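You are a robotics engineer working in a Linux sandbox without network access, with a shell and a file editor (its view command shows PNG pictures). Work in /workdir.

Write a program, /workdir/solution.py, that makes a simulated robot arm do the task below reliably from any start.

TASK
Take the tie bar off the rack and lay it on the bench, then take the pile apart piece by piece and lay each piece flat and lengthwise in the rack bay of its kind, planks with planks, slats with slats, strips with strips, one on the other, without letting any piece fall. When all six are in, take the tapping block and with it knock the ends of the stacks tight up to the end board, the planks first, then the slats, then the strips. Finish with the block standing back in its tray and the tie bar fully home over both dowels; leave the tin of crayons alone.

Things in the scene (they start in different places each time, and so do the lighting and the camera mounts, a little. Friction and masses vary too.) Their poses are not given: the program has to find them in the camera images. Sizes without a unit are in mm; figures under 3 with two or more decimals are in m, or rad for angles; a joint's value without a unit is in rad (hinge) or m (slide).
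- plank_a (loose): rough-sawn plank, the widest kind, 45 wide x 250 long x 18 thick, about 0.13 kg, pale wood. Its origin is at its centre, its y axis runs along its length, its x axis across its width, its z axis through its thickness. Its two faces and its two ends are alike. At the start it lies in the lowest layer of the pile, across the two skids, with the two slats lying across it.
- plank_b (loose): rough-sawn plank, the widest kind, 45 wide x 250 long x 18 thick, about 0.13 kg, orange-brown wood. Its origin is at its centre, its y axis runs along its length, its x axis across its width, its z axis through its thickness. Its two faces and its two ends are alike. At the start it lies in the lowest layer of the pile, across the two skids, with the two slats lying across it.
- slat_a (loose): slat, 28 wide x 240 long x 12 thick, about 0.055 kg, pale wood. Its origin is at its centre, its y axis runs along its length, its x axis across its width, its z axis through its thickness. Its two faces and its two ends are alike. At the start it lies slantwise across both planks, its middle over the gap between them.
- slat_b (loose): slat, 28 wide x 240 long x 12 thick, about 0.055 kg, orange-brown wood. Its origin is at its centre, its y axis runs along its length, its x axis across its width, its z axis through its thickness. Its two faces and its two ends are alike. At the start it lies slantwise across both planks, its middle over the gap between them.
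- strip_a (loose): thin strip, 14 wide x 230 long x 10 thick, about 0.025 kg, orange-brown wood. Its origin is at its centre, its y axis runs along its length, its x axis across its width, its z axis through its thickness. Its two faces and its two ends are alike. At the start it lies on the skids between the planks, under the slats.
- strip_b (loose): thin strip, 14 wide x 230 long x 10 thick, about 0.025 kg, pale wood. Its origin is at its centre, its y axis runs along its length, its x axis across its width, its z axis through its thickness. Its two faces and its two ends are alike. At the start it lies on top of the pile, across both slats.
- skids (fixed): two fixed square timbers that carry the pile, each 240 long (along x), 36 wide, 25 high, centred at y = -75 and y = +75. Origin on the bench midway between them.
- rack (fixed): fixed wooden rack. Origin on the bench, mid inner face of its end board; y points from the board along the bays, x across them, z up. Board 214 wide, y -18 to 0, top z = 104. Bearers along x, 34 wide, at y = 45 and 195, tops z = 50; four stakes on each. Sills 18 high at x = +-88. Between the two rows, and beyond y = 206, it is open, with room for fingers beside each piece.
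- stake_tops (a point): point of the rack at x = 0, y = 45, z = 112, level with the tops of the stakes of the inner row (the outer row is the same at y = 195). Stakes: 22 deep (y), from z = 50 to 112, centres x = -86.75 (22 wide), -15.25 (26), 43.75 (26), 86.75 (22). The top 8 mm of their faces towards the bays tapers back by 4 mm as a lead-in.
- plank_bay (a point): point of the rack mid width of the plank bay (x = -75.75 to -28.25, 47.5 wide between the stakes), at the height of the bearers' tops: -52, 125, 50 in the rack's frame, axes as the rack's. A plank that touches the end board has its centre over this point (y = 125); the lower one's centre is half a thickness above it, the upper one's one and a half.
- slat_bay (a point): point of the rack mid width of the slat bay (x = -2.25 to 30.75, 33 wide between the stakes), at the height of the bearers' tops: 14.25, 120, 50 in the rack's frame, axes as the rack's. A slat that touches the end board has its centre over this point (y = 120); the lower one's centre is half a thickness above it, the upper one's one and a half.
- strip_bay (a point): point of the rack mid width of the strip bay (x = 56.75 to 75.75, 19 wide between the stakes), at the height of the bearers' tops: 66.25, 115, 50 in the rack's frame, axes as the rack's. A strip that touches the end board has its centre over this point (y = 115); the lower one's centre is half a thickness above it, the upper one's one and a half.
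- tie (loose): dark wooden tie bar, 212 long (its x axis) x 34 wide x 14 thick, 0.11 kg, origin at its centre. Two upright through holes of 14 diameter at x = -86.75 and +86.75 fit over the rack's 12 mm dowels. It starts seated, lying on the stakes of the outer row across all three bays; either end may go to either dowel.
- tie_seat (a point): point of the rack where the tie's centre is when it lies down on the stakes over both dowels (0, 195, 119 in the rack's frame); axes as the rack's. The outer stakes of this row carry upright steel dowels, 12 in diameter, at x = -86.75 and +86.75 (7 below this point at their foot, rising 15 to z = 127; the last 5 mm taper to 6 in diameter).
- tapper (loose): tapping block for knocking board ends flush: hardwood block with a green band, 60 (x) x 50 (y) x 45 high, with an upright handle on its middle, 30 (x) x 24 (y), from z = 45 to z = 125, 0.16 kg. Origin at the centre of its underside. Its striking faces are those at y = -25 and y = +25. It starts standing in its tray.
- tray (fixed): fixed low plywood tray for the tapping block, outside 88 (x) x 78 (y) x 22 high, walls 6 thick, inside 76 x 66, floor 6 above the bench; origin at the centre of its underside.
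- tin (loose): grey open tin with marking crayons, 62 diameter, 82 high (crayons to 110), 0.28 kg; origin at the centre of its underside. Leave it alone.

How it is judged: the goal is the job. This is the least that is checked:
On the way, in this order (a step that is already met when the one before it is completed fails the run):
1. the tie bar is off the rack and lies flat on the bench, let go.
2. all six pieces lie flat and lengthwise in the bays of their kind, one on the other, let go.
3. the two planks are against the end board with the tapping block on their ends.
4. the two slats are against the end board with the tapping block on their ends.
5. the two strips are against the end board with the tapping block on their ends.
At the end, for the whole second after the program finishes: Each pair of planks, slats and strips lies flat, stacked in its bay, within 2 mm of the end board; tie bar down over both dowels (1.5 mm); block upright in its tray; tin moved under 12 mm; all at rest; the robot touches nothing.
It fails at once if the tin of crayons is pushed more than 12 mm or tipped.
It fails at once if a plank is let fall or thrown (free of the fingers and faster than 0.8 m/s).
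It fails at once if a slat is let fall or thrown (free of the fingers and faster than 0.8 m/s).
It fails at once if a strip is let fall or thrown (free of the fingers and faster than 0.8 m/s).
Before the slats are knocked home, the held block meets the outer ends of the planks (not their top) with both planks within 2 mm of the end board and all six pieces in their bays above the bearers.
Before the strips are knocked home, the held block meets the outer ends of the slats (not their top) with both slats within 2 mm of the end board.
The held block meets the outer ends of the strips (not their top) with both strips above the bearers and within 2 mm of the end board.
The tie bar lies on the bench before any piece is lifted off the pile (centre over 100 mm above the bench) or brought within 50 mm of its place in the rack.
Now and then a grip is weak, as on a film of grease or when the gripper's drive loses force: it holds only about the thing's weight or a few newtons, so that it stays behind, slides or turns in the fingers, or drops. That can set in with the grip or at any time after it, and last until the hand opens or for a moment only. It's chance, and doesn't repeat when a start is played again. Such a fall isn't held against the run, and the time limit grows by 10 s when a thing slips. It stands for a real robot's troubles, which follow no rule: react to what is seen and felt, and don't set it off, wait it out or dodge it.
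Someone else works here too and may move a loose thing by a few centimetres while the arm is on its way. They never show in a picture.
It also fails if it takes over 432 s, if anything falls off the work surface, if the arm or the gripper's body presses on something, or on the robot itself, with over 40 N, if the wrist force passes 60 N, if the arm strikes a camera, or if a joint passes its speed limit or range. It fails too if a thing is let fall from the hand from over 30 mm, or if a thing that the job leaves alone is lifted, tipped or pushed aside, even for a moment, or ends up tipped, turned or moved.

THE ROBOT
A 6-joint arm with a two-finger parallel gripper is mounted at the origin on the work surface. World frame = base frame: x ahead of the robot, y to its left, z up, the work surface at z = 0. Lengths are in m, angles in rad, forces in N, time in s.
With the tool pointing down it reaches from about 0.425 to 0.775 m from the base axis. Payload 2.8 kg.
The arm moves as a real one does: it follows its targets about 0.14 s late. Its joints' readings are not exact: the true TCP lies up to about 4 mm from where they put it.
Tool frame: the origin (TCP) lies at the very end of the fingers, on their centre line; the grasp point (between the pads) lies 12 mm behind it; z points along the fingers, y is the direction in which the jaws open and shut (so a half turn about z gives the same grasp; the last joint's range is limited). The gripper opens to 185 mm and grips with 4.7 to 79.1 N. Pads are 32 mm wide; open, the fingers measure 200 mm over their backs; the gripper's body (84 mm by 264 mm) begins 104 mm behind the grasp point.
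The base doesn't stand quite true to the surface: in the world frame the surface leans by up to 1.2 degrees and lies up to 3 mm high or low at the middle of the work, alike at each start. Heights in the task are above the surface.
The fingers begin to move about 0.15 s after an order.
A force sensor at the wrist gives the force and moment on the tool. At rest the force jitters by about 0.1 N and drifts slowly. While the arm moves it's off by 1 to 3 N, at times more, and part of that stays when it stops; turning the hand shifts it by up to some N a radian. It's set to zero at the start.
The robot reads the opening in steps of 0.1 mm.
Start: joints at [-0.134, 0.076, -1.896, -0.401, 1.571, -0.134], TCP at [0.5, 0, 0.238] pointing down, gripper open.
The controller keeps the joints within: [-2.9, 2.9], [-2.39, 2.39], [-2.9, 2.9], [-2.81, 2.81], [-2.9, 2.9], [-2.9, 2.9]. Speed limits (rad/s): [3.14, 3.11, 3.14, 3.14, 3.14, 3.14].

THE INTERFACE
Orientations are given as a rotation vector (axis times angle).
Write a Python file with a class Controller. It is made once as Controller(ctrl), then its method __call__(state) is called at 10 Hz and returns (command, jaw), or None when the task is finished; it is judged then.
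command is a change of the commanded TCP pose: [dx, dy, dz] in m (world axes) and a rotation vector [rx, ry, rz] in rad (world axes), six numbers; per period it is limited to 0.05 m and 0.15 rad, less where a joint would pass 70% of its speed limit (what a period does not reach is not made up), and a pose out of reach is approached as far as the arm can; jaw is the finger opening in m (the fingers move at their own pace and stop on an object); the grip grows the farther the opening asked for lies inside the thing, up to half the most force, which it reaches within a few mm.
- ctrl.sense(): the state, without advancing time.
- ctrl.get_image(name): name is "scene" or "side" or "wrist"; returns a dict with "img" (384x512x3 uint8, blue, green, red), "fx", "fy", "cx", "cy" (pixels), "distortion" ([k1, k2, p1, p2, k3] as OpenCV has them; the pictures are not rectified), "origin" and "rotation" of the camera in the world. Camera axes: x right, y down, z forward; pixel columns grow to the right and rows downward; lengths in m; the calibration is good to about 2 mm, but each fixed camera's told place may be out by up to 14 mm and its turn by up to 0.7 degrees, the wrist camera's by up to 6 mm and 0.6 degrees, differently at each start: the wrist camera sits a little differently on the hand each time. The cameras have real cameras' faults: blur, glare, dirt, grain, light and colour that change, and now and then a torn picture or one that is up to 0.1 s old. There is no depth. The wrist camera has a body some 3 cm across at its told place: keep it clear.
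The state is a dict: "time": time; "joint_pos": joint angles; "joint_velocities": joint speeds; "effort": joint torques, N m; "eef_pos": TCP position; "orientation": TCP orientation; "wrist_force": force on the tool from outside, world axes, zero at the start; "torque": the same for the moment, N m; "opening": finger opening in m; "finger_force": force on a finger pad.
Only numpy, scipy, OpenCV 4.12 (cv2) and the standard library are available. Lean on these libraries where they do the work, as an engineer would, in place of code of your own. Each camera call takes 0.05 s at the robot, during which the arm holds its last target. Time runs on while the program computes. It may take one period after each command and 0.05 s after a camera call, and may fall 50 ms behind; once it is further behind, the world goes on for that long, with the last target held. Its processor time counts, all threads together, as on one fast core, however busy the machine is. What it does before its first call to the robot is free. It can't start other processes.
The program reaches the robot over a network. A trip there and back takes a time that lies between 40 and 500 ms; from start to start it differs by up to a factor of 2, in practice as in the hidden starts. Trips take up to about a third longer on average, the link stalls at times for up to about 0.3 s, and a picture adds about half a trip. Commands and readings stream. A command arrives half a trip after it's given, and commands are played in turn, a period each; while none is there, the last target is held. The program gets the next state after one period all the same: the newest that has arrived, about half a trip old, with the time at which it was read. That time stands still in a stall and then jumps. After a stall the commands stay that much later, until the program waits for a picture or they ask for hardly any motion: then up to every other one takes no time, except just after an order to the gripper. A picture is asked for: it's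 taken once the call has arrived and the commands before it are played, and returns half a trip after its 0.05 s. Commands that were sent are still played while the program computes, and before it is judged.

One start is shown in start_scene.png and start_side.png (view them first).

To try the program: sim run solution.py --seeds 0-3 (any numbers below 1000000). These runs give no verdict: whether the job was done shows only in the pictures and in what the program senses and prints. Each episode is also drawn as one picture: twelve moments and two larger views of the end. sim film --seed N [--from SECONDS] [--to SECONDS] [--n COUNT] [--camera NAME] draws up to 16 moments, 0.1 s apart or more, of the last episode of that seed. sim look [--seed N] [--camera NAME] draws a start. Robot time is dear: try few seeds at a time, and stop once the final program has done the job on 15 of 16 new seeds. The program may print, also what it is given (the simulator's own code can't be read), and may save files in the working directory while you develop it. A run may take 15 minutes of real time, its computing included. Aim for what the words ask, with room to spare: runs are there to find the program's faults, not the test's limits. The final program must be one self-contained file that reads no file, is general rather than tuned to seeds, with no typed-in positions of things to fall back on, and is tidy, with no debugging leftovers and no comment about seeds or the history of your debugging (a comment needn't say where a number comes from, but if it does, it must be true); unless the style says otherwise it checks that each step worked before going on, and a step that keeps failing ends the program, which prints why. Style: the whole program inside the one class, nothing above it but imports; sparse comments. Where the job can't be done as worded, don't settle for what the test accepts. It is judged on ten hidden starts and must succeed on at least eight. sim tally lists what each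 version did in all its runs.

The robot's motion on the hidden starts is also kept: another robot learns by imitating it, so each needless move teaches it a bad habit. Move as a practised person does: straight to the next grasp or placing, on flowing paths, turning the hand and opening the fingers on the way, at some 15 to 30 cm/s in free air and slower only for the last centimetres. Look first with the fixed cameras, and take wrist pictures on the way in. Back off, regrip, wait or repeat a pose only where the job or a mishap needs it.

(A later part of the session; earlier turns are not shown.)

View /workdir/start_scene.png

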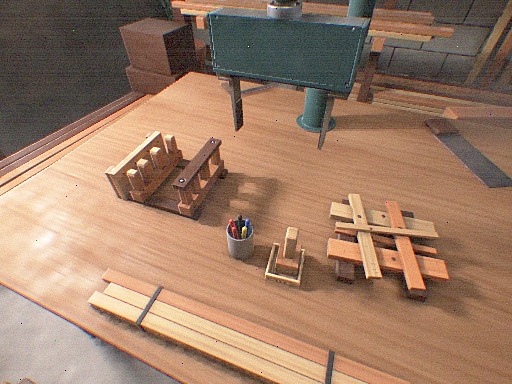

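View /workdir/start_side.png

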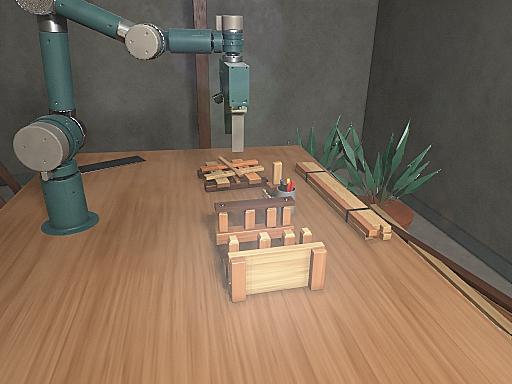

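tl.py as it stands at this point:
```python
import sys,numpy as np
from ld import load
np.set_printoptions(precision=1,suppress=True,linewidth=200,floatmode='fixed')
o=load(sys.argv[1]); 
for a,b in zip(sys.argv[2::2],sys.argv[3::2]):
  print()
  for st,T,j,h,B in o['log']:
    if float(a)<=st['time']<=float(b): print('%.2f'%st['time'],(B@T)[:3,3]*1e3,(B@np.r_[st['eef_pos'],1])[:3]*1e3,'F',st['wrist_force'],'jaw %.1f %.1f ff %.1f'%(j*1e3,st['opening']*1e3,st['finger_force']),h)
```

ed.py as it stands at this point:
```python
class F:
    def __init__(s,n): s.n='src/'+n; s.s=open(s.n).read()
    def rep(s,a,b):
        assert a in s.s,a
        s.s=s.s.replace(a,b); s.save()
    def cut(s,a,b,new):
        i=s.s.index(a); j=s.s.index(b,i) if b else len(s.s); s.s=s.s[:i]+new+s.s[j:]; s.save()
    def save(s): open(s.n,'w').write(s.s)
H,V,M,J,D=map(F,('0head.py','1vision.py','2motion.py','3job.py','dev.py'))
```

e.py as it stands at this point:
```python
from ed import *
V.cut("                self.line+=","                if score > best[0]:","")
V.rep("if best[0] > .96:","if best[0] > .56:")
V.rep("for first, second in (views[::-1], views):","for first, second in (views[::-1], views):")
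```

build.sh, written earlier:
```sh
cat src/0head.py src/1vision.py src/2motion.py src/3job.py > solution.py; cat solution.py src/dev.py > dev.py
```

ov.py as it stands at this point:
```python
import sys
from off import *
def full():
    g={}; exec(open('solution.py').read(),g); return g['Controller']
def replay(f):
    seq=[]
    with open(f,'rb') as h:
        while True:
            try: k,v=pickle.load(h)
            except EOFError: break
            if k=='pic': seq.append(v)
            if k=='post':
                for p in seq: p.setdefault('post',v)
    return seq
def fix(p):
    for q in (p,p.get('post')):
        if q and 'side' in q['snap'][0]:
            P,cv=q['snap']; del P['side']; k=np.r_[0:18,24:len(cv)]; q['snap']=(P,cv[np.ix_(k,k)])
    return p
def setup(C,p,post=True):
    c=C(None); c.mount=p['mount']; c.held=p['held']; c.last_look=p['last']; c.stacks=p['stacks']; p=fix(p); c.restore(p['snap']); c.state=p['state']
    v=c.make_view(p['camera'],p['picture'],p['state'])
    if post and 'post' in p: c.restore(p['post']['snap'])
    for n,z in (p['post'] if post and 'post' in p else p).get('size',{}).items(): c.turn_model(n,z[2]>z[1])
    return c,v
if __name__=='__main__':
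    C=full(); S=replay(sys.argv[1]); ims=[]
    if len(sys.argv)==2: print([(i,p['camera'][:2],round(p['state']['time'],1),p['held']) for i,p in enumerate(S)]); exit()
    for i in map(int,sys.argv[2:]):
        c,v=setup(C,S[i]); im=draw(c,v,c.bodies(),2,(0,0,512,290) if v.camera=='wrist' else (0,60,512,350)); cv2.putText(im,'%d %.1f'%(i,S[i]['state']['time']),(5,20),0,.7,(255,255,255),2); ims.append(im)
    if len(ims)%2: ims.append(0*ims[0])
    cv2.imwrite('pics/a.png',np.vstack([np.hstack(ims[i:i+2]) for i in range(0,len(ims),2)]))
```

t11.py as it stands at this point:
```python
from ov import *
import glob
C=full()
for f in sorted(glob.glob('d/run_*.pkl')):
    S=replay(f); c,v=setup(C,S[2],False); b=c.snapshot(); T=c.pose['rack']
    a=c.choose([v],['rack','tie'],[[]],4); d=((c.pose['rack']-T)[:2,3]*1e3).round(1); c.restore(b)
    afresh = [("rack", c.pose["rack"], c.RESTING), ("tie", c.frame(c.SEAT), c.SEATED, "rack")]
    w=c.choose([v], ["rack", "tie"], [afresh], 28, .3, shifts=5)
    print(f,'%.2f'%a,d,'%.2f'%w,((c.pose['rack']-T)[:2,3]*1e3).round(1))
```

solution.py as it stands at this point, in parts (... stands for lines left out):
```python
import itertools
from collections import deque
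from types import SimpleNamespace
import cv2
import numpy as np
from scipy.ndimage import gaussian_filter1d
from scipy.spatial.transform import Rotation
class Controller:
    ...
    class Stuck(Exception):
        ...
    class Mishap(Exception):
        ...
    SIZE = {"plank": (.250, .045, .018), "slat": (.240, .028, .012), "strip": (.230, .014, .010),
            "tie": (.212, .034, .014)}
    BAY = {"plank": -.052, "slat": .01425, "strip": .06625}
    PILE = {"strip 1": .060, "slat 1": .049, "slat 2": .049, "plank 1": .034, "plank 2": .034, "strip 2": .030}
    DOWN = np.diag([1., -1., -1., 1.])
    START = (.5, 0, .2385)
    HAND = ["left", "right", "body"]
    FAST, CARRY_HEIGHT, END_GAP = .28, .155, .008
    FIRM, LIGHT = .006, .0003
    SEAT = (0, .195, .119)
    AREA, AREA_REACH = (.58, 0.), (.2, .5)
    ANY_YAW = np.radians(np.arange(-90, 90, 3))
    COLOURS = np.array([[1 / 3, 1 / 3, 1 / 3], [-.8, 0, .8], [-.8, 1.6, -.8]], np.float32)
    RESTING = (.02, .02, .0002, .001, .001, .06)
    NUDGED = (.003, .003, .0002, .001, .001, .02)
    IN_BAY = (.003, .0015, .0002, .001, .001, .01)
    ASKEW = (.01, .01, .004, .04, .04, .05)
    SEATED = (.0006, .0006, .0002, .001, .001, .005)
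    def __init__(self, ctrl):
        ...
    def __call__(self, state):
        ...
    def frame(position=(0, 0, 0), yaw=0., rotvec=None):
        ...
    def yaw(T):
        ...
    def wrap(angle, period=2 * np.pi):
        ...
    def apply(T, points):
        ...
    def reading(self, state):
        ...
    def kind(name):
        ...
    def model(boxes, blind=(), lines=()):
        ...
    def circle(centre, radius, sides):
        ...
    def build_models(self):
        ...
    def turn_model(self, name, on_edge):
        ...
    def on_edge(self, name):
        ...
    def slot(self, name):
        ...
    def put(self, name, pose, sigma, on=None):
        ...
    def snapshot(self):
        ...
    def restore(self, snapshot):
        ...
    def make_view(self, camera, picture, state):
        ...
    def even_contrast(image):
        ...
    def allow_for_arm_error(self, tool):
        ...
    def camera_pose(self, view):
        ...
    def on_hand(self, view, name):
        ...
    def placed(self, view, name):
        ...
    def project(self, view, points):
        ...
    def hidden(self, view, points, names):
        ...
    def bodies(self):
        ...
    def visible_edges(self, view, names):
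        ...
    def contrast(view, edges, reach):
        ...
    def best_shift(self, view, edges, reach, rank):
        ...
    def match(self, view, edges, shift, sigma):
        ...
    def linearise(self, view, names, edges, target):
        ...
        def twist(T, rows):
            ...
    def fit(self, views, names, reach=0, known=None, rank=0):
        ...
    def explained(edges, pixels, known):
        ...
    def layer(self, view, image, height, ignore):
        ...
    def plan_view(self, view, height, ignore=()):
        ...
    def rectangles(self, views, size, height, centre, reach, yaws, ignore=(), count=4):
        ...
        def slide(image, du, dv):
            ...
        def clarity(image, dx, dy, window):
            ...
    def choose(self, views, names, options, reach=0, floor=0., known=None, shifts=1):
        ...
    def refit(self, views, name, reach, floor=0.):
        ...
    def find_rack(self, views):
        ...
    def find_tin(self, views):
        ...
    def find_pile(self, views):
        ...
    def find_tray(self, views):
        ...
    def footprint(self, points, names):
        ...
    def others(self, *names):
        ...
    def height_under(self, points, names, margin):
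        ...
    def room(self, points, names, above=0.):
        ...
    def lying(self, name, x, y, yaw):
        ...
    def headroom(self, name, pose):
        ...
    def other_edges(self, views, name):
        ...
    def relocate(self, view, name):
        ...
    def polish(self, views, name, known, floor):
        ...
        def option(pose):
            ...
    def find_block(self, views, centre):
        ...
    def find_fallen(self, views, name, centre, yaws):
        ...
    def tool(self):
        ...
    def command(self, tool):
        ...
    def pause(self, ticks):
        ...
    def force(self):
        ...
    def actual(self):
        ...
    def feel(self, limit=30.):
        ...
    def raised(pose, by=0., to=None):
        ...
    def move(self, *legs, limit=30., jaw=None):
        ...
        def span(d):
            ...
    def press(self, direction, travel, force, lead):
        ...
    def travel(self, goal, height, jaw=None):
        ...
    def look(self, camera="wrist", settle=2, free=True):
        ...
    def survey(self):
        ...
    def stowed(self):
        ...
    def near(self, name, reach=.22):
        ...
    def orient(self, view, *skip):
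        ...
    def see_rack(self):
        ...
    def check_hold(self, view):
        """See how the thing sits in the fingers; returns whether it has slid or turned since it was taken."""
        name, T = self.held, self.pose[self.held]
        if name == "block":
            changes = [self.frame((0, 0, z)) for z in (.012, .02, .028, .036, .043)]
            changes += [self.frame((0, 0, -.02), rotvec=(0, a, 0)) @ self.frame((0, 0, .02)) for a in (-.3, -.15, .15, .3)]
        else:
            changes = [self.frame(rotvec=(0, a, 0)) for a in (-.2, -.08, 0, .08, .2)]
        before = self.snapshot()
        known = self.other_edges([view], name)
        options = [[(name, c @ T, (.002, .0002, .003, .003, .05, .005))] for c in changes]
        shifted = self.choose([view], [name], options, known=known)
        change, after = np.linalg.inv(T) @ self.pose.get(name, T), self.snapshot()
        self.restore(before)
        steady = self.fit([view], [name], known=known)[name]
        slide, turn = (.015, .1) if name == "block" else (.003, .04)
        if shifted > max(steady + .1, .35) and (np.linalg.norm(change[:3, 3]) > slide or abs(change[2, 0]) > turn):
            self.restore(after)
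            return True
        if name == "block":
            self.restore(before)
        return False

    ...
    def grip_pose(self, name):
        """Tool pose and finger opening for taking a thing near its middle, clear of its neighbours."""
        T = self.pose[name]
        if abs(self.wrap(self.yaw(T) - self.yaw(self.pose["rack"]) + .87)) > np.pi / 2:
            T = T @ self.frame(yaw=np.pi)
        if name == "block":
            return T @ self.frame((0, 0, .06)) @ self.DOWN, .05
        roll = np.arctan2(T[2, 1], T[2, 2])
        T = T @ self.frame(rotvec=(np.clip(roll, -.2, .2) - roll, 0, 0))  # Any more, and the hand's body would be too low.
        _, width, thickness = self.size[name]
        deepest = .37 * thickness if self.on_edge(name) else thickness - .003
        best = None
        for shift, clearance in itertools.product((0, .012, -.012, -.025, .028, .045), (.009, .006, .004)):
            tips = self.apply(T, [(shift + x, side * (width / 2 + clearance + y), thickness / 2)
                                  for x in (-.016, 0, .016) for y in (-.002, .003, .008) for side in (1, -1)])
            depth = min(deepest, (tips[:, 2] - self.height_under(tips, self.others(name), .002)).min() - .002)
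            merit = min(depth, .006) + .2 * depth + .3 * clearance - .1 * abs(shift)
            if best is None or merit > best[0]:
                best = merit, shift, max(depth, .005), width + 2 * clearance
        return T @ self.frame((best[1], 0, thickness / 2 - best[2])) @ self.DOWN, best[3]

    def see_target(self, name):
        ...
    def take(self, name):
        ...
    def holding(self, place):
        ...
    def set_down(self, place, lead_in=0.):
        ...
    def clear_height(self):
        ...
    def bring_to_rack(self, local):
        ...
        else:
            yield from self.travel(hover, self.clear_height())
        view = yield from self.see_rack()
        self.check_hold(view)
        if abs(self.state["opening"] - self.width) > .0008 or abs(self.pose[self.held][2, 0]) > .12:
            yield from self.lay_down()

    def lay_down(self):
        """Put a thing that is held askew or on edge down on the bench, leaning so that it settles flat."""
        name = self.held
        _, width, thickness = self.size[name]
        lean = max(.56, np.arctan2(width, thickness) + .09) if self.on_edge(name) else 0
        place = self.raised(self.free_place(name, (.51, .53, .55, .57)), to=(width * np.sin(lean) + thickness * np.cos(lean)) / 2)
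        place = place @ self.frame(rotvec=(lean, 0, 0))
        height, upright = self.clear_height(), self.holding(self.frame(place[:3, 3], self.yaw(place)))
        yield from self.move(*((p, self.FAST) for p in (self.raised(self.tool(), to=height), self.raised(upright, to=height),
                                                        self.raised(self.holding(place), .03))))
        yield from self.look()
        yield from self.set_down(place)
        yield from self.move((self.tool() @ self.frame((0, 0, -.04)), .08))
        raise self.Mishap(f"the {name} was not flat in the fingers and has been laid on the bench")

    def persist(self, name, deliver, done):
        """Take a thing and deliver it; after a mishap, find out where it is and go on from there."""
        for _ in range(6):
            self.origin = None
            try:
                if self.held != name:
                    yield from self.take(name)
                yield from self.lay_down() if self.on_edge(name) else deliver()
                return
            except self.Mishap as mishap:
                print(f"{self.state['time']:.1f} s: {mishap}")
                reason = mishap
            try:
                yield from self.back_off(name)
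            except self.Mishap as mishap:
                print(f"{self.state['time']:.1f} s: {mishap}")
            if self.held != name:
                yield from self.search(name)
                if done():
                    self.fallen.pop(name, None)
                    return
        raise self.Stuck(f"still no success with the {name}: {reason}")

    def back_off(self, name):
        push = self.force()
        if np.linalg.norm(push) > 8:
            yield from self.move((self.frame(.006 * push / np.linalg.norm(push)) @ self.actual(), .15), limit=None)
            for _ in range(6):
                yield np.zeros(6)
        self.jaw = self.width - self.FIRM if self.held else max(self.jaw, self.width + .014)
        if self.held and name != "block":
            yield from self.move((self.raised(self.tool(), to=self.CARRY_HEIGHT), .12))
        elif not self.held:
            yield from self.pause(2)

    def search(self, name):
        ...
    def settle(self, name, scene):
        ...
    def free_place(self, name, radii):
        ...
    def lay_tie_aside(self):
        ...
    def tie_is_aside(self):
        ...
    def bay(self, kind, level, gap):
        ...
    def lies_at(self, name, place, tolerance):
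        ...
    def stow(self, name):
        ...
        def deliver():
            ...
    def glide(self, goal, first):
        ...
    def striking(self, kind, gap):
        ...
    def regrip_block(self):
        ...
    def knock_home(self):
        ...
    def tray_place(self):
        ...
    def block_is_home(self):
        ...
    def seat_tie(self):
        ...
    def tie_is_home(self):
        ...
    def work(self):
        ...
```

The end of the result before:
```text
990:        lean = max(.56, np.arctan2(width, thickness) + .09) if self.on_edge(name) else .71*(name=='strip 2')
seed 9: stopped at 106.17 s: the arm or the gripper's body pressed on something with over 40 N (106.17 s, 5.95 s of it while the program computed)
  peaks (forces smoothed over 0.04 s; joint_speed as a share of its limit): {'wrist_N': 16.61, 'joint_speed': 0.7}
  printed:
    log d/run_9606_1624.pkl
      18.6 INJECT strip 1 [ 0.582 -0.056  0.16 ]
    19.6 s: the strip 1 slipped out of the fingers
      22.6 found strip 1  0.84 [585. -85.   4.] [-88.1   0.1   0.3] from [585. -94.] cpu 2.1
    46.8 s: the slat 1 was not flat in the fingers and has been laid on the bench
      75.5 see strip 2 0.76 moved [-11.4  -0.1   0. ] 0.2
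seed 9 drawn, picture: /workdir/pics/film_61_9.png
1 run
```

```bash
cd /workdir && sim film --seed 9 --from 102 --to 106.2 --n 8 --camera side; python3 tl.py d/run_9606_1624.pkl 103.5 106.3; python3 - <<'E'
import pickle,numpy as np
np.set_printoptions(precision=3,suppress=True)
L=[]
with open('d/run_9606_1624.pkl','rb') as h:
    while True:
        try: k,v=pickle.load(h)
        except EOFError: break
        if k=='log': L.append(v)
for v in L[-30::3]: print(round(v[0]['time'],1),v[0]['joint_pos'],v[0]['eef_pos'])
E
```

```text
picture: /workdir/pics/part_0_9.png

103.58 [511.7  60.3 153.6] [522.4 222.8 154.5] F [-1.7  0.4  0.6] jaw 8.0 13.6 ff 39.5 strip 2
103.68 [510.6  37.5 145.7] [518.5 192.8 154.0] F [-2.2 -0.0  0.6] jaw 8.0 13.6 ff 39.6 strip 2
103.79 [510.1  24.3 131.8] [516.5 162.8 153.6] F [-0.7  1.2  0.5] jaw 8.0 13.6 ff 39.5 strip 2
103.89 [510.1  19.6 113.2] [515.2 135.2 153.6] F [-0.4  1.8  0.2] jaw 8.0 13.6 ff 39.5 strip 2
103.97 [510.3  19.5  92.3] [514.1 114.5 153.6] F [-0.6 -1.2  1.6] jaw 8.0 13.6 ff 39.5 strip 2
104.04 [510.5  19.5  73.2] [513.5  93.8 153.7] F [-1.3 -1.6 -1.3] jaw 8.0 13.6 ff 39.5 strip 2
104.10 [510.7  19.5  59.2] [513.4  77.9 153.6] F [-0.7 -1.0 -0.7] jaw 8.0 13.6 ff 39.5 strip 2
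104.28 [510.8  19.5  50.0] [515.5  37.1 146.4] F [-1.1 -1.0  1.2] jaw 8.0 13.6 ff 39.5 strip 2
104.35 [510.9  19.5  44.1] [515.2  28.1 138.1] F [-1.6 -1.6  0.1] jaw 8.0 13.6 ff 39.5 strip 2
104.47 [510.9  19.5  40.3] [515.7  22.4 121.1] F [-1.8 -0.3  0.1] jaw 8.0 13.6 ff 39.5 strip 2
104.58 [510.9  19.5  37.8] [517.7  21.5 107.2] F [-2.1 -0.5 -0.7] jaw 8.0 13.6 ff 39.5 strip 2
104.68 [510.9  19.5  36.8] [519.4  21.4  95.6] F [-0.6 -0.6  0.7] jaw 8.0 13.6 ff 39.5 strip 2
104.76 [510.9  19.5  36.8] [520.1  21.4  87.8] F [-2.5 -0.4  0.5] jaw 8.0 13.6 ff 39.5 strip 2
104.88 [510.9  19.5  36.8] [518.7  21.5  74.8] F [-1.7  0.6 -1.2] jaw 8.0 13.6 ff 39.5 strip 2
104.98 [517.9  21.9  60.3] [517.9  21.5  68.2] F [-2.0 -1.2 -1.6] jaw 13.7 13.6 ff 39.5 strip 2
105.62 [516.5  21.4  51.2] [518.4  22.6  63.8] F [-1.3 -0.7 -0.2] jaw 13.7 13.6 ff 39.5 strip 2
105.72 [514.4  20.7  36.7] [518.3  22.7  63.5] F [-1.5 -0.5 -0.5] jaw 13.7 13.6 ff 39.6 strip 2
105.82 [512.7  20.1  25.3] [518.2  22.7  63.3] F [-1.3 -0.6 -0.8] jaw 13.7 13.6 ff 39.5 strip 2
105.91 [511.5  19.7  17.8] [518.7  22.8  64.1] F [-1.4 -0.7 -0.4] jaw 13.7 13.6 ff 39.5 strip 2
106.01 [511.0  19.5  13.0] [519.1  22.7  62.9] F [-0.6 -0.2  0.5] jaw 13.7 13.8 ff 12.4 strip 2
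102.5 [ 0.382  0.688 -1.899 -1.008  1.554  2.023] [0.522 0.276 0.028]
102.9 [ 0.381  0.682 -1.899 -0.996  1.554  2.023] [0.52  0.275 0.028]
103.2 [ 0.381  0.568 -1.862 -0.84   1.554  2.023] [0.519 0.275 0.076]
103.5 [ 0.341  0.414 -1.822 -0.66   1.554  1.968] [0.522 0.251 0.145]
103.8 [ 0.198  0.314 -1.93  -0.664  1.553  1.791] [0.516 0.167 0.155]
104.0 [ 0.07   0.264 -2.003 -0.691  1.552  1.634] [0.513 0.098 0.156]
104.3 [-0.063  0.275 -2.223 -1.057  1.561  1.476] [0.515 0.032 0.142]
104.7 [-0.094  0.556 -2.469 -1.778  1.592  1.444] [0.519 0.024 0.099]
105.0 [-0.108  0.873 -2.559 -2.31   1.615  1.436] [0.518 0.024 0.072]
105.8 [-0.112  0.98  -2.57  -2.476  1.627  1.433] [0.518 0.025 0.067]
```

View /workdir/pics/part_0_9.png

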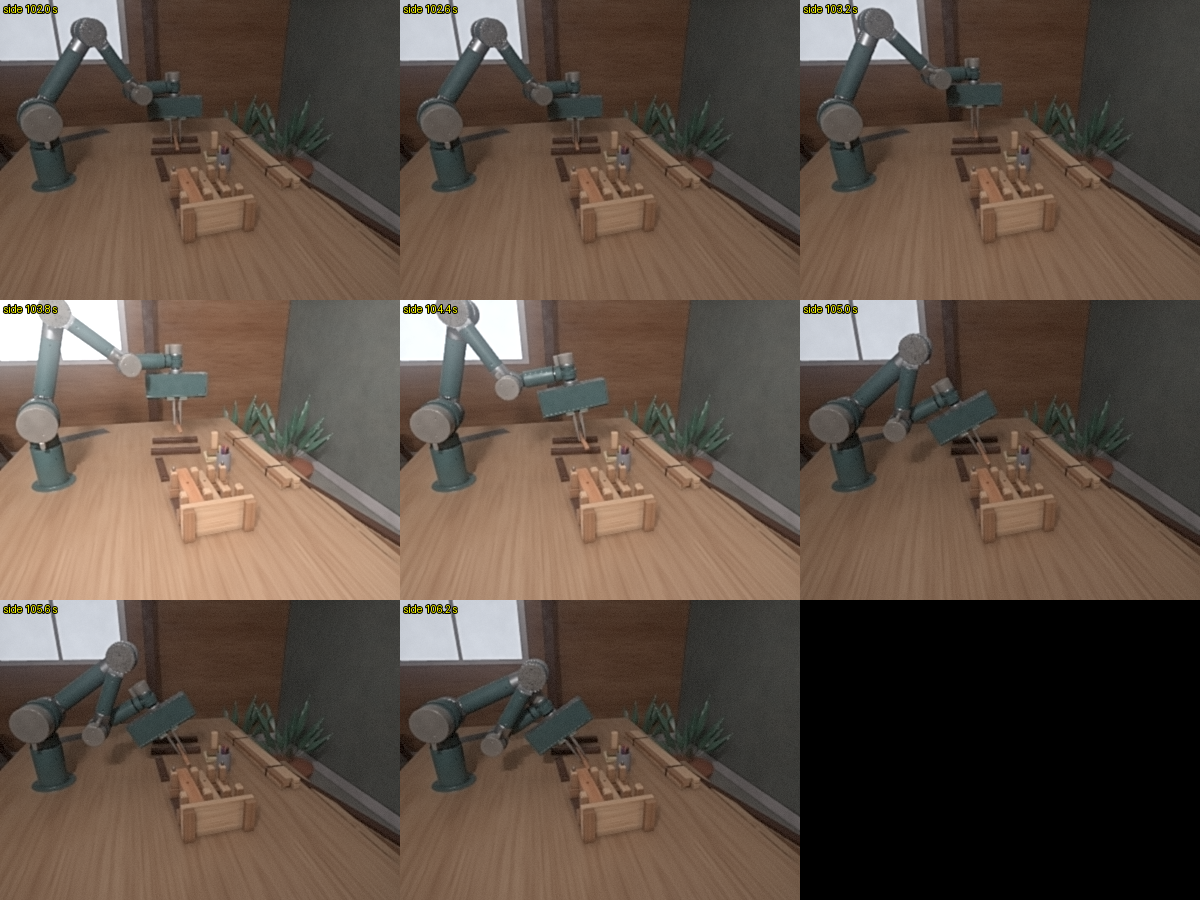

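```bash
cd /workdir && python3 - <<'E'
import pickle,numpy as np
from scipy.optimize import least_squares
np.set_printoptions(precision=3,suppress=True)
L=[]
with open('d/run_9606_1624.pkl','rb') as h:
    while True:
        try: k,v=pickle.load(h)
        except EOFError: break
        if k=='log': L.append(v[0])
Q=np.array([s['joint_pos'] for s in L]); P=np.array([s['eef_pos'] for s in L])
def B(Q):
    a=np.c_[Q[:,1],Q[:,1]-Q[:,2],Q[:,1]-Q[:,2]+Q[:,3]]; return np.c_[np.ones(len(Q)),np.sin(a),np.cos(a)]
r=P[:,0]*np.cos(Q[:,0])+P[:,1]*np.sin(Q[:,0])
cr=np.linalg.lstsq(B(Q),r,rcond=None)[0]; cz=np.linalg.lstsq(B(Q),P[:,2],rcond=None)[0]; print(cr,cz,np.std(B(Q)@cr-r))
for R,z,lean in [(.511,.03,.6),(.511,.01,.71)]+[(R,.007,l) for l in (.5,.56,.66,.71) for R in (.55,.57,.59,.61)]:
    f=lambda x:np.r_[B(np.array([[0,*x]]))@cr-R,B(np.array([[0,*x]]))@cz-z,x[0]-x[1]+x[2]-1.571+lean]
    print(R,lean,least_squares(f,[.9,-2.3,-2]).x)
E
```

```text
[-0.002  0.364  0.278  0.215  0.    -0.     0.28 ] [ 0.268  0.    -0.    -0.284  0.364  0.278  0.212] 3.722710670143493e-06
0.511 0.6 [ 1.311 -2.506 -2.846]
0.511 0.71 [ 1.526 -2.397 -3.062]
0.55 0.5 [ 1.165 -2.363 -2.457]
0.57 0.5 [ 1.139 -2.298 -2.366]
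0.59 0.5 [ 1.121 -2.231 -2.281]
0.61 0.5 [ 1.11  -2.162 -2.201]
0.55 0.56 [ 1.247 -2.355 -2.59 ]
0.57 0.56 [ 1.217 -2.292 -2.497]
0.59 0.56 [ 1.194 -2.227 -2.41 ]
0.61 0.56 [ 1.178 -2.161 -2.328]
0.55 0.66 [ 1.379 -2.317 -2.785]
0.57 0.66 [ 1.343 -2.259 -2.691]
0.59 0.66 [ 1.315 -2.199 -2.603]
0.61 0.66 [ 1.294 -2.136 -2.519]
0.55 0.71 [ 1.44  -2.288 -2.867]
0.57 0.71 [ 1.404 -2.233 -2.775]
0.59 0.71 [ 1.374 -2.174 -2.687]
0.61 0.71 [ 1.351 -2.114 -2.603]
```

```bash
cd /workdir && cat > e.py <<'E'
from ed import *
J.cut("    def lay_down(self):","    def persist(",'''    def lay_down(self):
        """Put a thing that is held askew on the bench; one on edge is leant and brushed over so that it settles flat."""
        name = self.held
        _, width, thickness = self.size[name]
        lean = .45 * self.on_edge(name)  # Much more would fold the wrist into the forearm.
        spot = self.free_place(name, (.56, .575, .59))
        place = self.raised(spot, to=(width * np.sin(lean) + thickness * np.cos(lean)) / 2) @ self.frame(rotvec=(lean, 0, 0))
        height = self.clear_height()
        yield from self.move((self.raised(self.tool(), to=height), self.FAST), (self.raised(self.holding(spot), to=height), .2),
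                             (self.raised(self.holding(place), .04), .1))
        self.orient((yield from self.look()))
        yield from self.set_down(place)
        brushed = self.frame(-.02 * lean * spot[:3, 1]) @ self.raised(self.tool(), .001)
        yield from self.move((brushed, .03))
        yield from self.move((brushed @ self.frame((0, 0, -.04)), .08), (self.raised(self.DOWN_AT(spot), to=.15), .1))
        raise self.Mishap(f"the {name} was not flat in the fingers and has been laid on the bench")

'''.replace("self.DOWN_AT(spot)","spot @ self.DOWN"))
E
python3 e.py; sh build.sh; cp dev.py inj.py; cat >> inj.py <<'E'

_Inj=Controller
class Controller(_Inj):
    n=0; flipped=False
    def lay_down(s):
        s.flipped=True; s.say('lay_down',s.on_edge(s.held)); yield from super().lay_down()
    def bring_to_rack(s,local):
        if s.flipped or s.n>=5: 
            yield from super().bring_to_rack(local); return
        s.n+=1
        T=lambda x,z,l=0: s.frame((x,0,z),-np.pi/2)@s.frame(rotvec=(l,0,0))@s.DOWN
        yield from s.move((s.raised(s.tool(),to=.155),.25),(T(.59,.155),.25),(T(.59,.05,.3),.12))
        for i,c in enumerate(s.move((T(.52,.05,.3),.2))):
            if i==1+s.n%2: s.jaw=.05
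            yield c
        yield from s.pause(10)
    def stow(s,name):
        if name!='strip 1': raise s.Stuck('test over')
        yield from super().stow(name)
E
sed -i 's/for _ in range(6):\n            self.origin/XX/' inj.py; python3 - <<'E'
s=open('/workdir/inj.py').read().replace("for _ in range(6):\n            self.origin","for _ in range(9):\n            self.origin"); open('/workdir/inj.py','w').write(s)
E
sim run inj.py --seeds 10 | cut -c1-400
```

```text
seed 10: ran (85.92 s, 12.21 s of it while the program computed)
  peaks (forces smoothed over 0.04 s; joint_speed as a share of its limit): {'wrist_N': 16.38, 'joint_speed': 0.63}
  printed:
    log d/run_10047_1581.pkl
    21.3 s: the strip 1 slipped out of the fingers
      24.1 found strip 1  0.90 [564.   1.   6.] [-90.3   0.4   0.9] from [520.   0.] cpu 2.9
    33.7 s: the strip 1 slipped out of the fingers
      36.5 found strip 1  0.83 [585.  -2.   5.] [-92.    1.2   0.3] from [522.   0.] cpu 2.3
    45.2 s: the strip 1 slipped out of the fingers
      48.0 found strip 1  0.94 [545.  -2.   6.] [-84.2   0.2   1.4] from [520.   0.] cpu 2.4
    56.9 s: the strip 1 slipped out of the fingers
      59.6 found strip 1  0.88 [565.  -3.   7.] [-87.3   0.4   1.1] from [523.   0.] cpu 2.7
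    69.2 s: the strip 1 slipped out of the fingers
      71.9 found strip 1  0.94 [546.  -2.   6.] [-85.2   0.2   1.4] from [520.   0.] cpu 2.5
    Stopped at 84.3 s: test over
      84.3 end  | tiee 0.9 F17/7 ff10 | str1 1.7 F11/6 ff10
seed 10 drawn, picture: /workdir/pics/film_62_10.png
1 run
```

```bash
cd /workdir && python3 - <<'E'
s=open('/workdir/inj.py').read()
i=s.index("        yield from s.move((s.raised(s.tool(),to=.155),.25),(T(.59"); j=s.index("        yield from s.pause(10)")
s=s[:i]+'''        yield from s.move((s.raised(s.tool(),to=.17),.25),(T(.5,.17),.25))
        yield from s.move((T(.5,.175,-.95-.05*s.n),.08)); yield from s.pause(8)
        s.target=s.reading(s.state); s.jaw=.1; h=s.held; s.held=None; yield from s.pause(12)
        s.pose[h]=s.frame((.5,0,.1),-np.pi/2)
        yield from s.move((T(.5,.2),.08)); raise s.Mishap('dropped')
'''+s[j:]
open('/workdir/inj.py','w').write(s.replace('s.n>=5','s.n>=4'))
E
sim run inj.py --seeds 10 | cut -c1-400
```

```text
seed 10: stopped at 34.00 s: the arm or the gripper's body pressed on something with over 40 N (arm upper on table_c0) (34.0 s, 4.08 s of it while the program computed)
  peaks (forces smoothed over 0.04 s; joint_speed as a share of its limit): {'wrist_N': 16.42, 'joint_speed': 0.62}
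  printed:
    log d/run_10047_1581.pkl
    27.8 s: dropped
      29.9 found strip 1  0.92 [476.  -0.   6.] [-90.4   0.7   0.5] from [500.   0.] cpu 3.0
seed 10 drawn, picture: /workdir/pics/film_63_10.png
1 run
```

```bash
cd /workdir && cat > tj.py <<'E'
import pickle,numpy as np,sys
np.set_printoptions(precision=3,suppress=True,linewidth=200)
L=[]
with open(sys.argv[1],'rb') as h:
    while True:
        try: k,v=pickle.load(h)
        except EOFError: break
        if k=='log': L.append(v)
for v in L[::int(sys.argv[4])]:
    if float(sys.argv[2])<v[0]['time']<float(sys.argv[3]): print(round(v[0]['time'],1),v[0]['joint_pos'],v[0]['eef_pos'],v[1][:3,3],v[1][:3,2])
E
python3 tj.py d/run_10047_1581.pkl 17 35 6
```

```text
17.5 [ 0.375  0.635 -1.834 -0.89   1.557  2.148] [0.534 0.278 0.058] [0.534 0.277 0.061] [-0.003 -0.016 -1.   ]
18.0 [ 0.375  0.631 -1.834 -0.88   1.557  2.148] [0.532 0.277 0.058] [0.531 0.246 0.166] [-0.003 -0.016 -1.   ]
18.7 [ 0.323  0.39  -1.766 -0.584  1.557  2.063] [0.532 0.244 0.167] [0.514 0.101 0.173] [-0.003 -0.016 -1.   ]
19.3 [ 0.066  0.234 -1.971 -0.626  1.557  1.701] [0.513 0.097 0.172] [0.503 0.009 0.174] [-0.004 -0.016 -1.   ]
19.9 [-0.102  0.184 -2.034 -0.643  1.555  1.473] [0.503 0.011 0.174] [0.503 0.005 0.175] [-0.126 -0.016 -0.992]
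20.5 [-0.112  0.229 -1.862 -0.392  1.541  1.464] [0.501 0.003 0.176] [0.503 0.005 0.176] [-0.336 -0.015 -0.942]
21.1 [-0.102  0.364 -1.548 -0.004  1.523  1.482] [0.502 0.002 0.177] [0.503 0.005 0.177] [-0.53  -0.014 -0.848]
21.7 [-0.095  0.562 -1.169  0.4    1.51   1.501] [0.502 0.002 0.178] [0.503 0.005 0.178] [-0.699 -0.011 -0.715]
22.3 [-0.089  0.824 -0.687  0.836  1.501  1.52 ] [0.502 0.002 0.179] [0.503 0.005 0.179] [-0.83  -0.009 -0.558]
22.9 [-0.088  1.174 -0.013  1.337  1.494  1.534] [0.491 0.002 0.174] [0.503 0.005 0.179] [-0.843 -0.008 -0.537]
23.4 [-0.084  1.186 -0.001  1.36   1.492  1.538] [0.485 0.004 0.172] [0.503 0.005 0.179] [-0.843 -0.008 -0.537]
24.1 [-0.084  1.187 -0.     1.36   1.492  1.538] [0.485 0.004 0.172] [0.485 0.004 0.172] [-0.83  -0.009 -0.558]
24.6 [-0.084  1.187 -0.     1.36   1.492  1.538] [0.485 0.004 0.172] [0.485 0.004 0.172] [-0.83  -0.009 -0.558]
25.3 [-0.084  1.205  0.047  1.392  1.492  1.538] [0.483 0.004 0.174] [0.488 0.004 0.178] [-0.704 -0.011 -0.71 ]
25.9 [-0.084  1.458  0.814  1.697  1.495  1.524] [0.489 0.005 0.179] [0.492 0.005 0.186] [-0.535 -0.014 -0.845]
26.5 [-0.086  1.544  1.204  1.785  1.505  1.506] [0.492 0.006 0.186] [0.496 0.005 0.193] [-0.34  -0.015 -0.94 ]
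27.1 [-0.092  1.607  1.525  1.829  1.519  1.488] [0.496 0.007 0.193] [0.5   0.005 0.2  ] [-0.128 -0.016 -0.992]
27.7 [-0.102  1.665  1.817  1.845  1.537  1.471] [0.5   0.007 0.2  ] [0.503 0.005 0.204] [-0.005 -0.016 -1.   ]
28.3 [-0.112  1.699  1.967  1.845  1.553  1.459] [0.502 0.006 0.204] [0.503 0.025 0.204] [-0.004 -0.016 -1.   ]
28.9 [-0.077  1.701  1.969  1.84   1.554  1.495] [0.503 0.024 0.204] [0.501 0.033 0.202] [-0.003 -0.016 -1.   ]
31.9 [-0.057  1.712  1.98   1.842  1.554  1.513] [0.501 0.034 0.2  ] [0.476 0.002 0.097] [-0.001 -0.016 -1.   ]
32.6 [-0.124  2.035  2.269  1.812  1.554  1.451] [0.475 0.003 0.089] [0.476 0.001 0.067] [-0.001 -0.016 -1.   ]
33.8 [-0.129  2.123  2.305  1.751  1.554  1.448] [0.477 0.001 0.066] [0.475 0.001 0.018] [-0.001 -0.016 -1.   ]
```

```bash
cd /workdir && sed "s/lean = .45 \* self.on_edge(name)/lean = .45/; s/else thickness - .003$/else (.005 if name=='strip 1' and self.first else thickness - .003)/" dev.py > inj.py; cat >> inj.py <<'E'

_Inj=Controller
class Controller(_Inj):
    first=True
    def bring_to_rack(s,local):
        if s.first: s.first=False; yield from s.lay_down()
        yield from super().bring_to_rack(local)
    def stow(s,name):
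        if name!='strip 1': raise s.Stuck('test over')
        yield from super().stow(name)
E
sim run inj.py --seeds 10 | cut -c1-400; python3 tj.py d/run_10047_1581.pkl 19 32 6
```

```text
seed 10: ran (65.07 s, 6.06 s of it while the program computed)
  peaks (forces smoothed over 0.04 s; joint_speed as a share of its limit): {'wrist_N': 25.53, 'joint_speed': 0.58}
  printed:
    log d/run_10047_1581.pkl
    9.1 s: the tie slipped out of the fingers
    33.8 s: the strip 1 was not flat in the fingers and has been laid on the bench
      43.8 hold strip 1 True [0.8 0.1 2.7] [0.  8.  0.4]
    51.7 s: the strip 1 was not flat in the fingers and has been laid on the bench
    Stopped at 63.5 s: test over
      63.5 end  | tiee 0.6 F26/8 ff11 | str1 0.4 F10/6 ff8 | str1 -2.5 F14/15 ff12 | str1 -1.4 F21/5 ff11
seed 10 drawn, picture: /workdir/pics/film_64_10.png
1 run
19.4 [-0.098  0.578 -2.528 -1.529  1.553  1.421] [0.423 0.02  0.01 ] [0.424 0.019 0.008] [-0.006 -0.018 -1.   ]
20.0 [-0.101  0.589 -2.53  -1.545  1.553  1.42 ] [0.424 0.019 0.009] [0.424 0.019 0.007] [-0.006 -0.018 -1.   ]
20.6 [-0.101  0.595 -2.53  -1.553  1.553  1.42 ] [0.425 0.019 0.008] [0.424 0.019 0.011] [-0.006 -0.018 -1.   ]
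21.3 [-0.101  0.567 -2.53  -1.513  1.553  1.42 ] [0.42  0.019 0.011] [0.428 0.029 0.136] [-0.006 -0.017 -1.   ]
21.9 [-0.079  0.1   -2.351 -0.874  1.552  1.456] [0.427 0.028 0.131] [0.485 0.164 0.156] [-0.006 -0.017 -1.   ]
22.5 [ 0.198  0.237 -2.038 -0.693  1.552  1.862] [0.484 0.16  0.156] [0.532 0.274 0.136] [-0.005 -0.017 -1.   ]
23.1 [ 0.364  0.467 -1.765 -0.643  1.555  2.131] [0.53  0.268 0.135] [0.532 0.274 0.119] [-0.005 -0.017 -1.   ]
24.4 [ 0.371  0.51  -1.781 -0.712  1.557  2.14 ] [0.533 0.275 0.116] [0.534 0.278 0.065] [-0.005 -0.016 -1.   ]
24.9 [ 0.375  0.623 -1.827 -0.868  1.558  2.149] [0.534 0.278 0.063] [0.534 0.278 0.06 ] [-0.005 -0.016 -1.   ]
25.5 [ 0.375  0.631 -1.83  -0.88   1.558  2.149] [0.534 0.278 0.06 ] [0.534 0.278 0.089] [-0.005 -0.016 -1.   ]
26.1 [ 0.375  0.562 -1.8   -0.77   1.558  2.149] [0.531 0.277 0.09 ] [0.543 0.198 0.156] [-0.005 -0.016 -1.   ]
26.7 [ 0.262  0.402 -1.79  -0.612  1.558  1.983] [0.542 0.211 0.155] [0.555 0.082 0.158] [-0.005 -0.016 -1.   ]
27.3 [ 0.052  0.354 -1.863 -0.634  1.558  1.687] [0.553 0.092 0.156] [0.562 0.007 0.126] [ 0.131 -0.017 -0.991]
27.9 [-0.09   0.379 -2.027 -0.931  1.562  1.49 ] [0.563 0.014 0.138] [0.562 0.002 0.069] [ 0.365 -0.016 -0.931]
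28.6 [-0.126  0.687 -2.332 -1.795  1.597  1.449] [0.564 0.003 0.079] [0.562 0.002 0.052] [ 0.43  -0.016 -0.903]
29.8 [-0.139  0.927 -2.385 -2.185  1.614  1.441] [0.561 0.001 0.047] [ 0.56  -0.001  0.015] [ 0.431 -0.016 -0.902]
30.4 [-0.145  1.058 -2.356 -2.286  1.617  1.436] [ 0.56  -0.001  0.013] [ 0.56  -0.001  0.012] [ 0.431 -0.016 -0.902]
30.9 [-0.145  1.063 -2.353 -2.29   1.617  1.436] [ 0.56  -0.001  0.013] [ 0.56  -0.001  0.011] [ 0.431 -0.016 -0.902]
31.6 [-0.145  1.066 -2.352 -2.294  1.617  1.436] [ 0.561 -0.001  0.012] [ 0.555 -0.001  0.013] [ 0.431 -0.016 -0.902]
```

```bash
cd /workdir && python3 ov.py d/run_10047_1581.pkl; python3 ov.py d/run_10048_1742.pkl; cat > t15.py <<'E'
from ov import *
C=full(); ims=[]
for a in sys.argv[1:]:
    f,t=a.split(':'); S=replay(f); p=min(S,key=lambda p:abs(p['state']['time']-float(t)))
    row=[]
    for post in (False,True):
        c,v=setup(C,p,post); row.append(draw(c,v,[v.held],4,(190,0,330,290)))
    row.append(cv2.resize(np.clip(v.raw,0,255).astype(np.uint8)[:290,190:330],None,fx=4,fy=4,interpolation=cv2.INTER_CUBIC))
    ims+=row
cv2.imwrite('pics/a.png',np.hstack(ims))
E
python3 t15.py d/run_10047_1581.pkl:43.8 d/run_10048_1742.pkl:23
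```

View /workdir/pics/a.png

```text
[(0, 'wr', 0.3, None), (1, 'sc', 0.8, None), (2, 'wr', 6.5, None), (3, 'wr', 10.8, None), (4, 'sc', 11.5, None), (5, 'wr', 13.2, None), (6, 'wr', 18.4, 'tie'), (7, 'wr', 23.7, None), (8, 'wr', 29.1, 'strip 1'), (9, 'wr', 35.7, None), (10, 'sc', 36.2, None), (11, 'wr', 38.1, None), (12, 'wr', 43.8, 'strip 1'), (13, 'wr', 47.8, 'strip 1'), (14, 'wr', 53.5, None), (15, 'sc', 54.0, None), (16, 'wr', 56.1, None), (17, 'wr', 61.0, 'strip 1')]
[(0, 'wr', 0.3, None), (1, 'sc', 0.8, None), (2, 'wr', 7.2, None), (3, 'wr', 12.4, 'tie'), (4, 'wr', 17.7, None), (5, 'wr', 23.0, 'strip 1'), (6, 'wr', 29.9, None), (7, 'wr', 35.4, 'slat 1'), (8, 'wr', 42.7, None), (9, 'wr', 48.1, 'slat 2'), (10, 'wr', 55.6, None), (11, 'wr', 61.4, 'plank 1'), (12, 'wr', 68.4, None), (13, 'wr', 74.0, 'plank 2'), (14, 'wr', 80.7, None), (15, 'wr', 86.3, 'strip 2'), (16, 'wr', 92.2, None), (17, 'wr', 96.8, 'block'), (18, 'wr', 99.6, 'block'), (19, 'wr', 102.5, 'block'), (20, 'wr', 105.7, 'block'), (21, 'wr', 108.4, 'block'), (22, 'wr', 113.7, None), (23, 'wr', 118.3, 'tie'), (24, 'wr', 122.0, None)]
```

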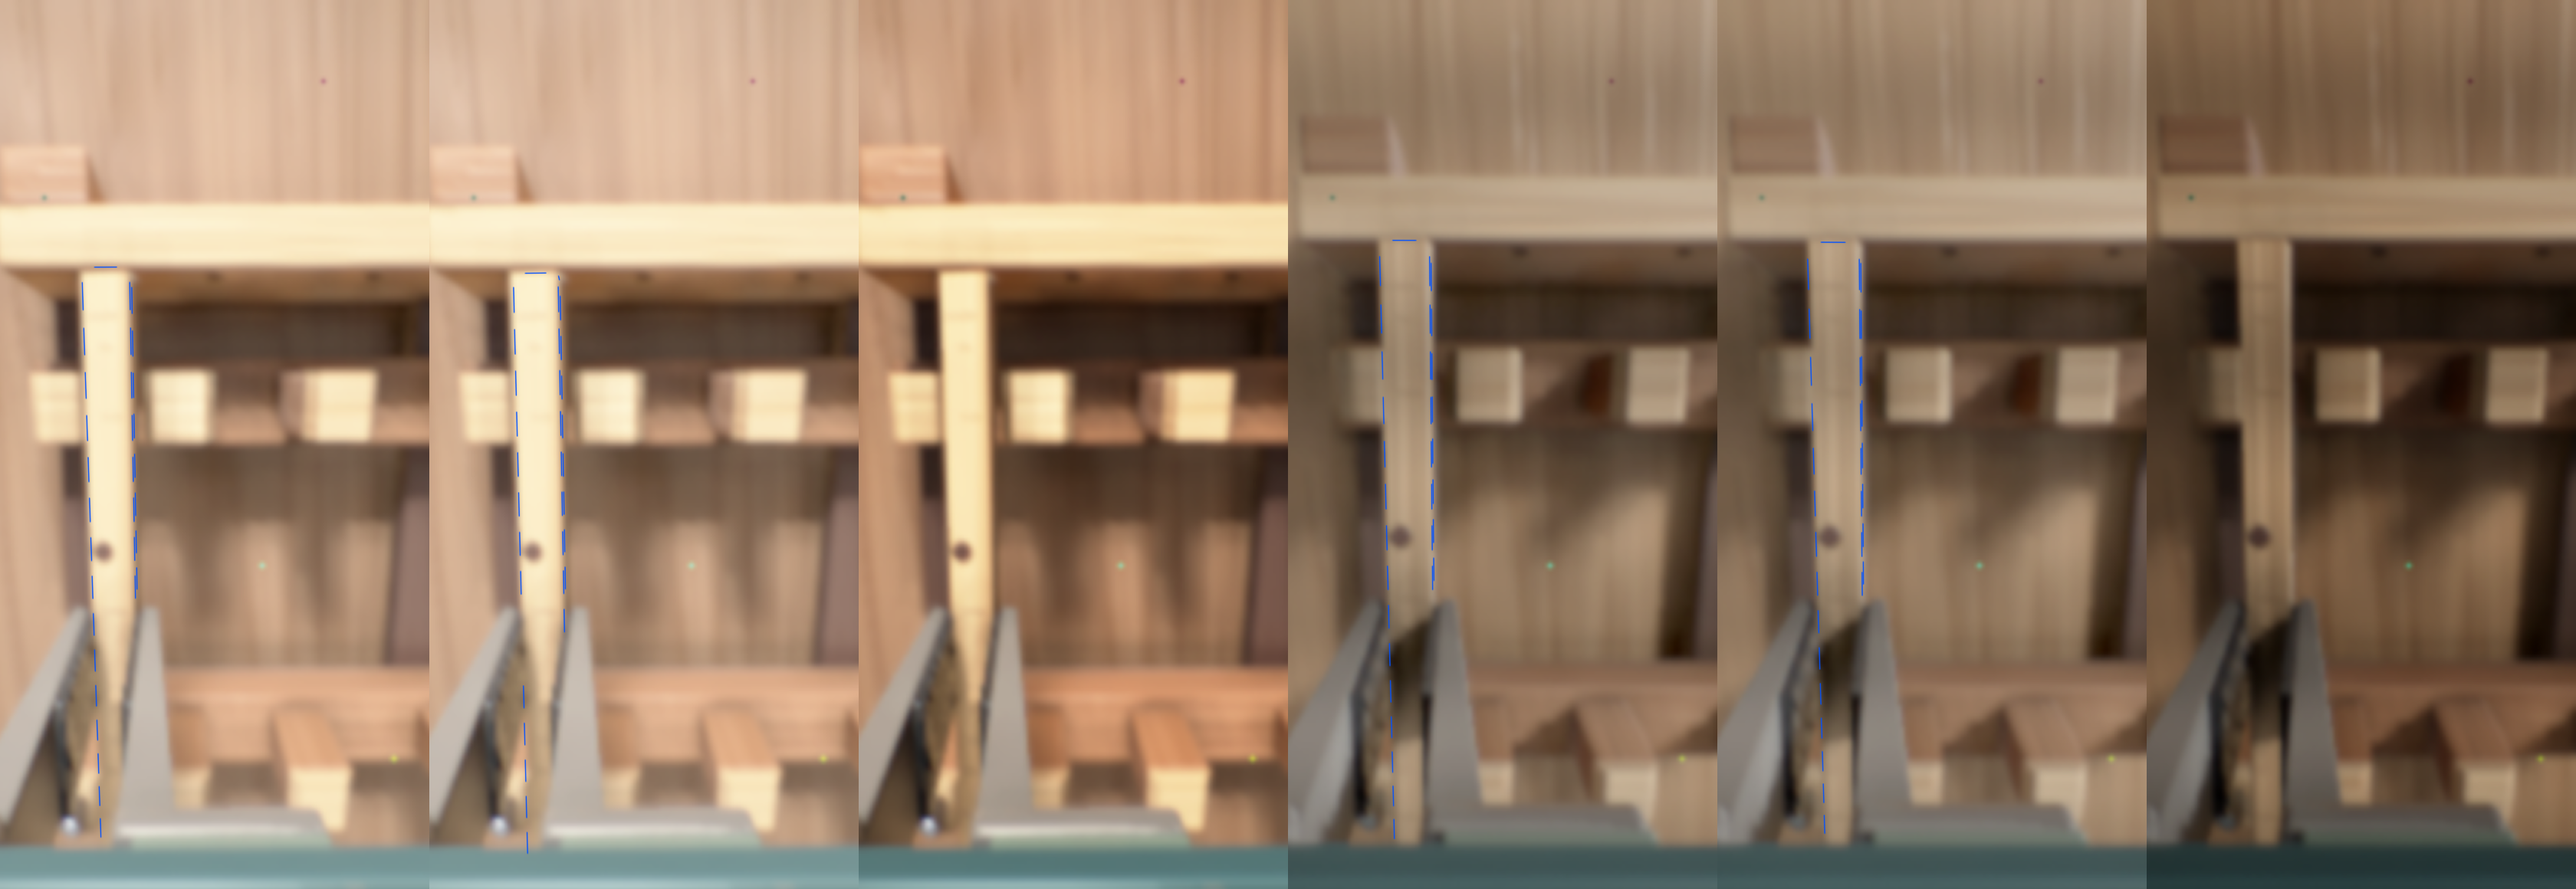

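```bash
cd /workdir && cat > e.py <<'E'
from ed import *
J.rep('''        steady = self.fit([view], [name], known=known)[name]
        slide, turn = (.015, .1) if name == "block" else (.003, .04)
''','''        steady = self.fit([view], [name], known=known if name == "block" else None)[name]
        slide, turn = (.015, .1) if name == "block" else (.005, .07)
''')
E
python3 e.py; sh build.sh; cat > t16.py <<'E'
from ov import *
import glob
from multiprocessing import Pool
src=open('solution.py').read().replace('        slide, turn = (','        self.dbg=(shifted,steady,change)\n        slide, turn = (')
g={}; exec(src,g); C=g['Controller']
def one(f):
    out=[]
    for p in replay(f):
        if p['held']:
            c,v=setup(C,p,False)
            if c.near('rack',.3): c.choose([v],['rack'],[[]],5,.33)
            r=c.check_hold(v); a,b,d=c.dbg; out.append((round(a-b,2),f[6:-4],round(p['state']['time']),p['held'],r,round(b,2),(d[:3,3]*1e3).round(1),round(d[2,0],3)))
    return out
R=sorted(sum(Pool(4).map(one,glob.glob('d/run_*.pkl')),[]),key=lambda r:-r[0]); print(len(R))
for r in R[:16]: print(*r)
print([(r[3],float(r[5])) for r in sorted(R,key=lambda r:r[5])[:10]])
E
OMP_NUM_THREADS=1 python3 t16.py
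```

```text
180
0.13 10047_1581 48 strip 1 False 0.5 [0.  0.1 1.1] 0.027
0.08 9818_1609 102 block False 0.51 [-1.1  0.1 -8.6] -0.016
0.06 9670_1505 104 block False 0.46 [ -2.6  -0.1 -11.2] 0.01
0.06 10048_1742 100 block False 0.49 [ -2.1  -0.  -10. ] -0.005
0.06 10048_1742 103 block False 0.39 [ -2.5  -0.  -10.2] -0.007
0.05 10102_1641 102 block False 0.5 [ -1.9   0.  -10.4] -0.003
0.05 9670_1505 98 block False 0.4 [ -1.2  -0.2 -11.5] 0.022
0.04 10047_1581 44 strip 1 False 0.73 [0.8 0.1 2.7] -0.139
0.04 9670_1505 35 slat 1 False 0.62 [2.2 0.  0.1] 0.057
0.04 9818_1609 96 block False 0.49 [ 0.3  0.2 -8. ] 0.002
0.04 10048_1742 97 block False 0.47 [ -2.1   0.  -10. ] -0.005
0.03 10047_1581 29 strip 1 False 0.52 [1.  0.1 2.5] -0.035
0.03 10047_1581 61 strip 1 False 0.72 [0.5 0.1 2.4] -0.144
0.03 9747_1551 91 block False 0.45 [ -2.7  -0.1 -11.8] 0.007
0.03 9818_1609 10 tie False 0.5 [2.2 0.1 0.8] -0.056
0.03 9983_1727 105 block False 0.37 [-23.2  -0.    6.2] -0.293
[('strip 2', 0.21), ('slat 1', 0.3), ('block', 0.33), ('block', 0.36), ('block', 0.37), ('block', 0.37), ('block', 0.37), ('block', 0.38), ('block', 0.38), ('block', 0.38)]
```

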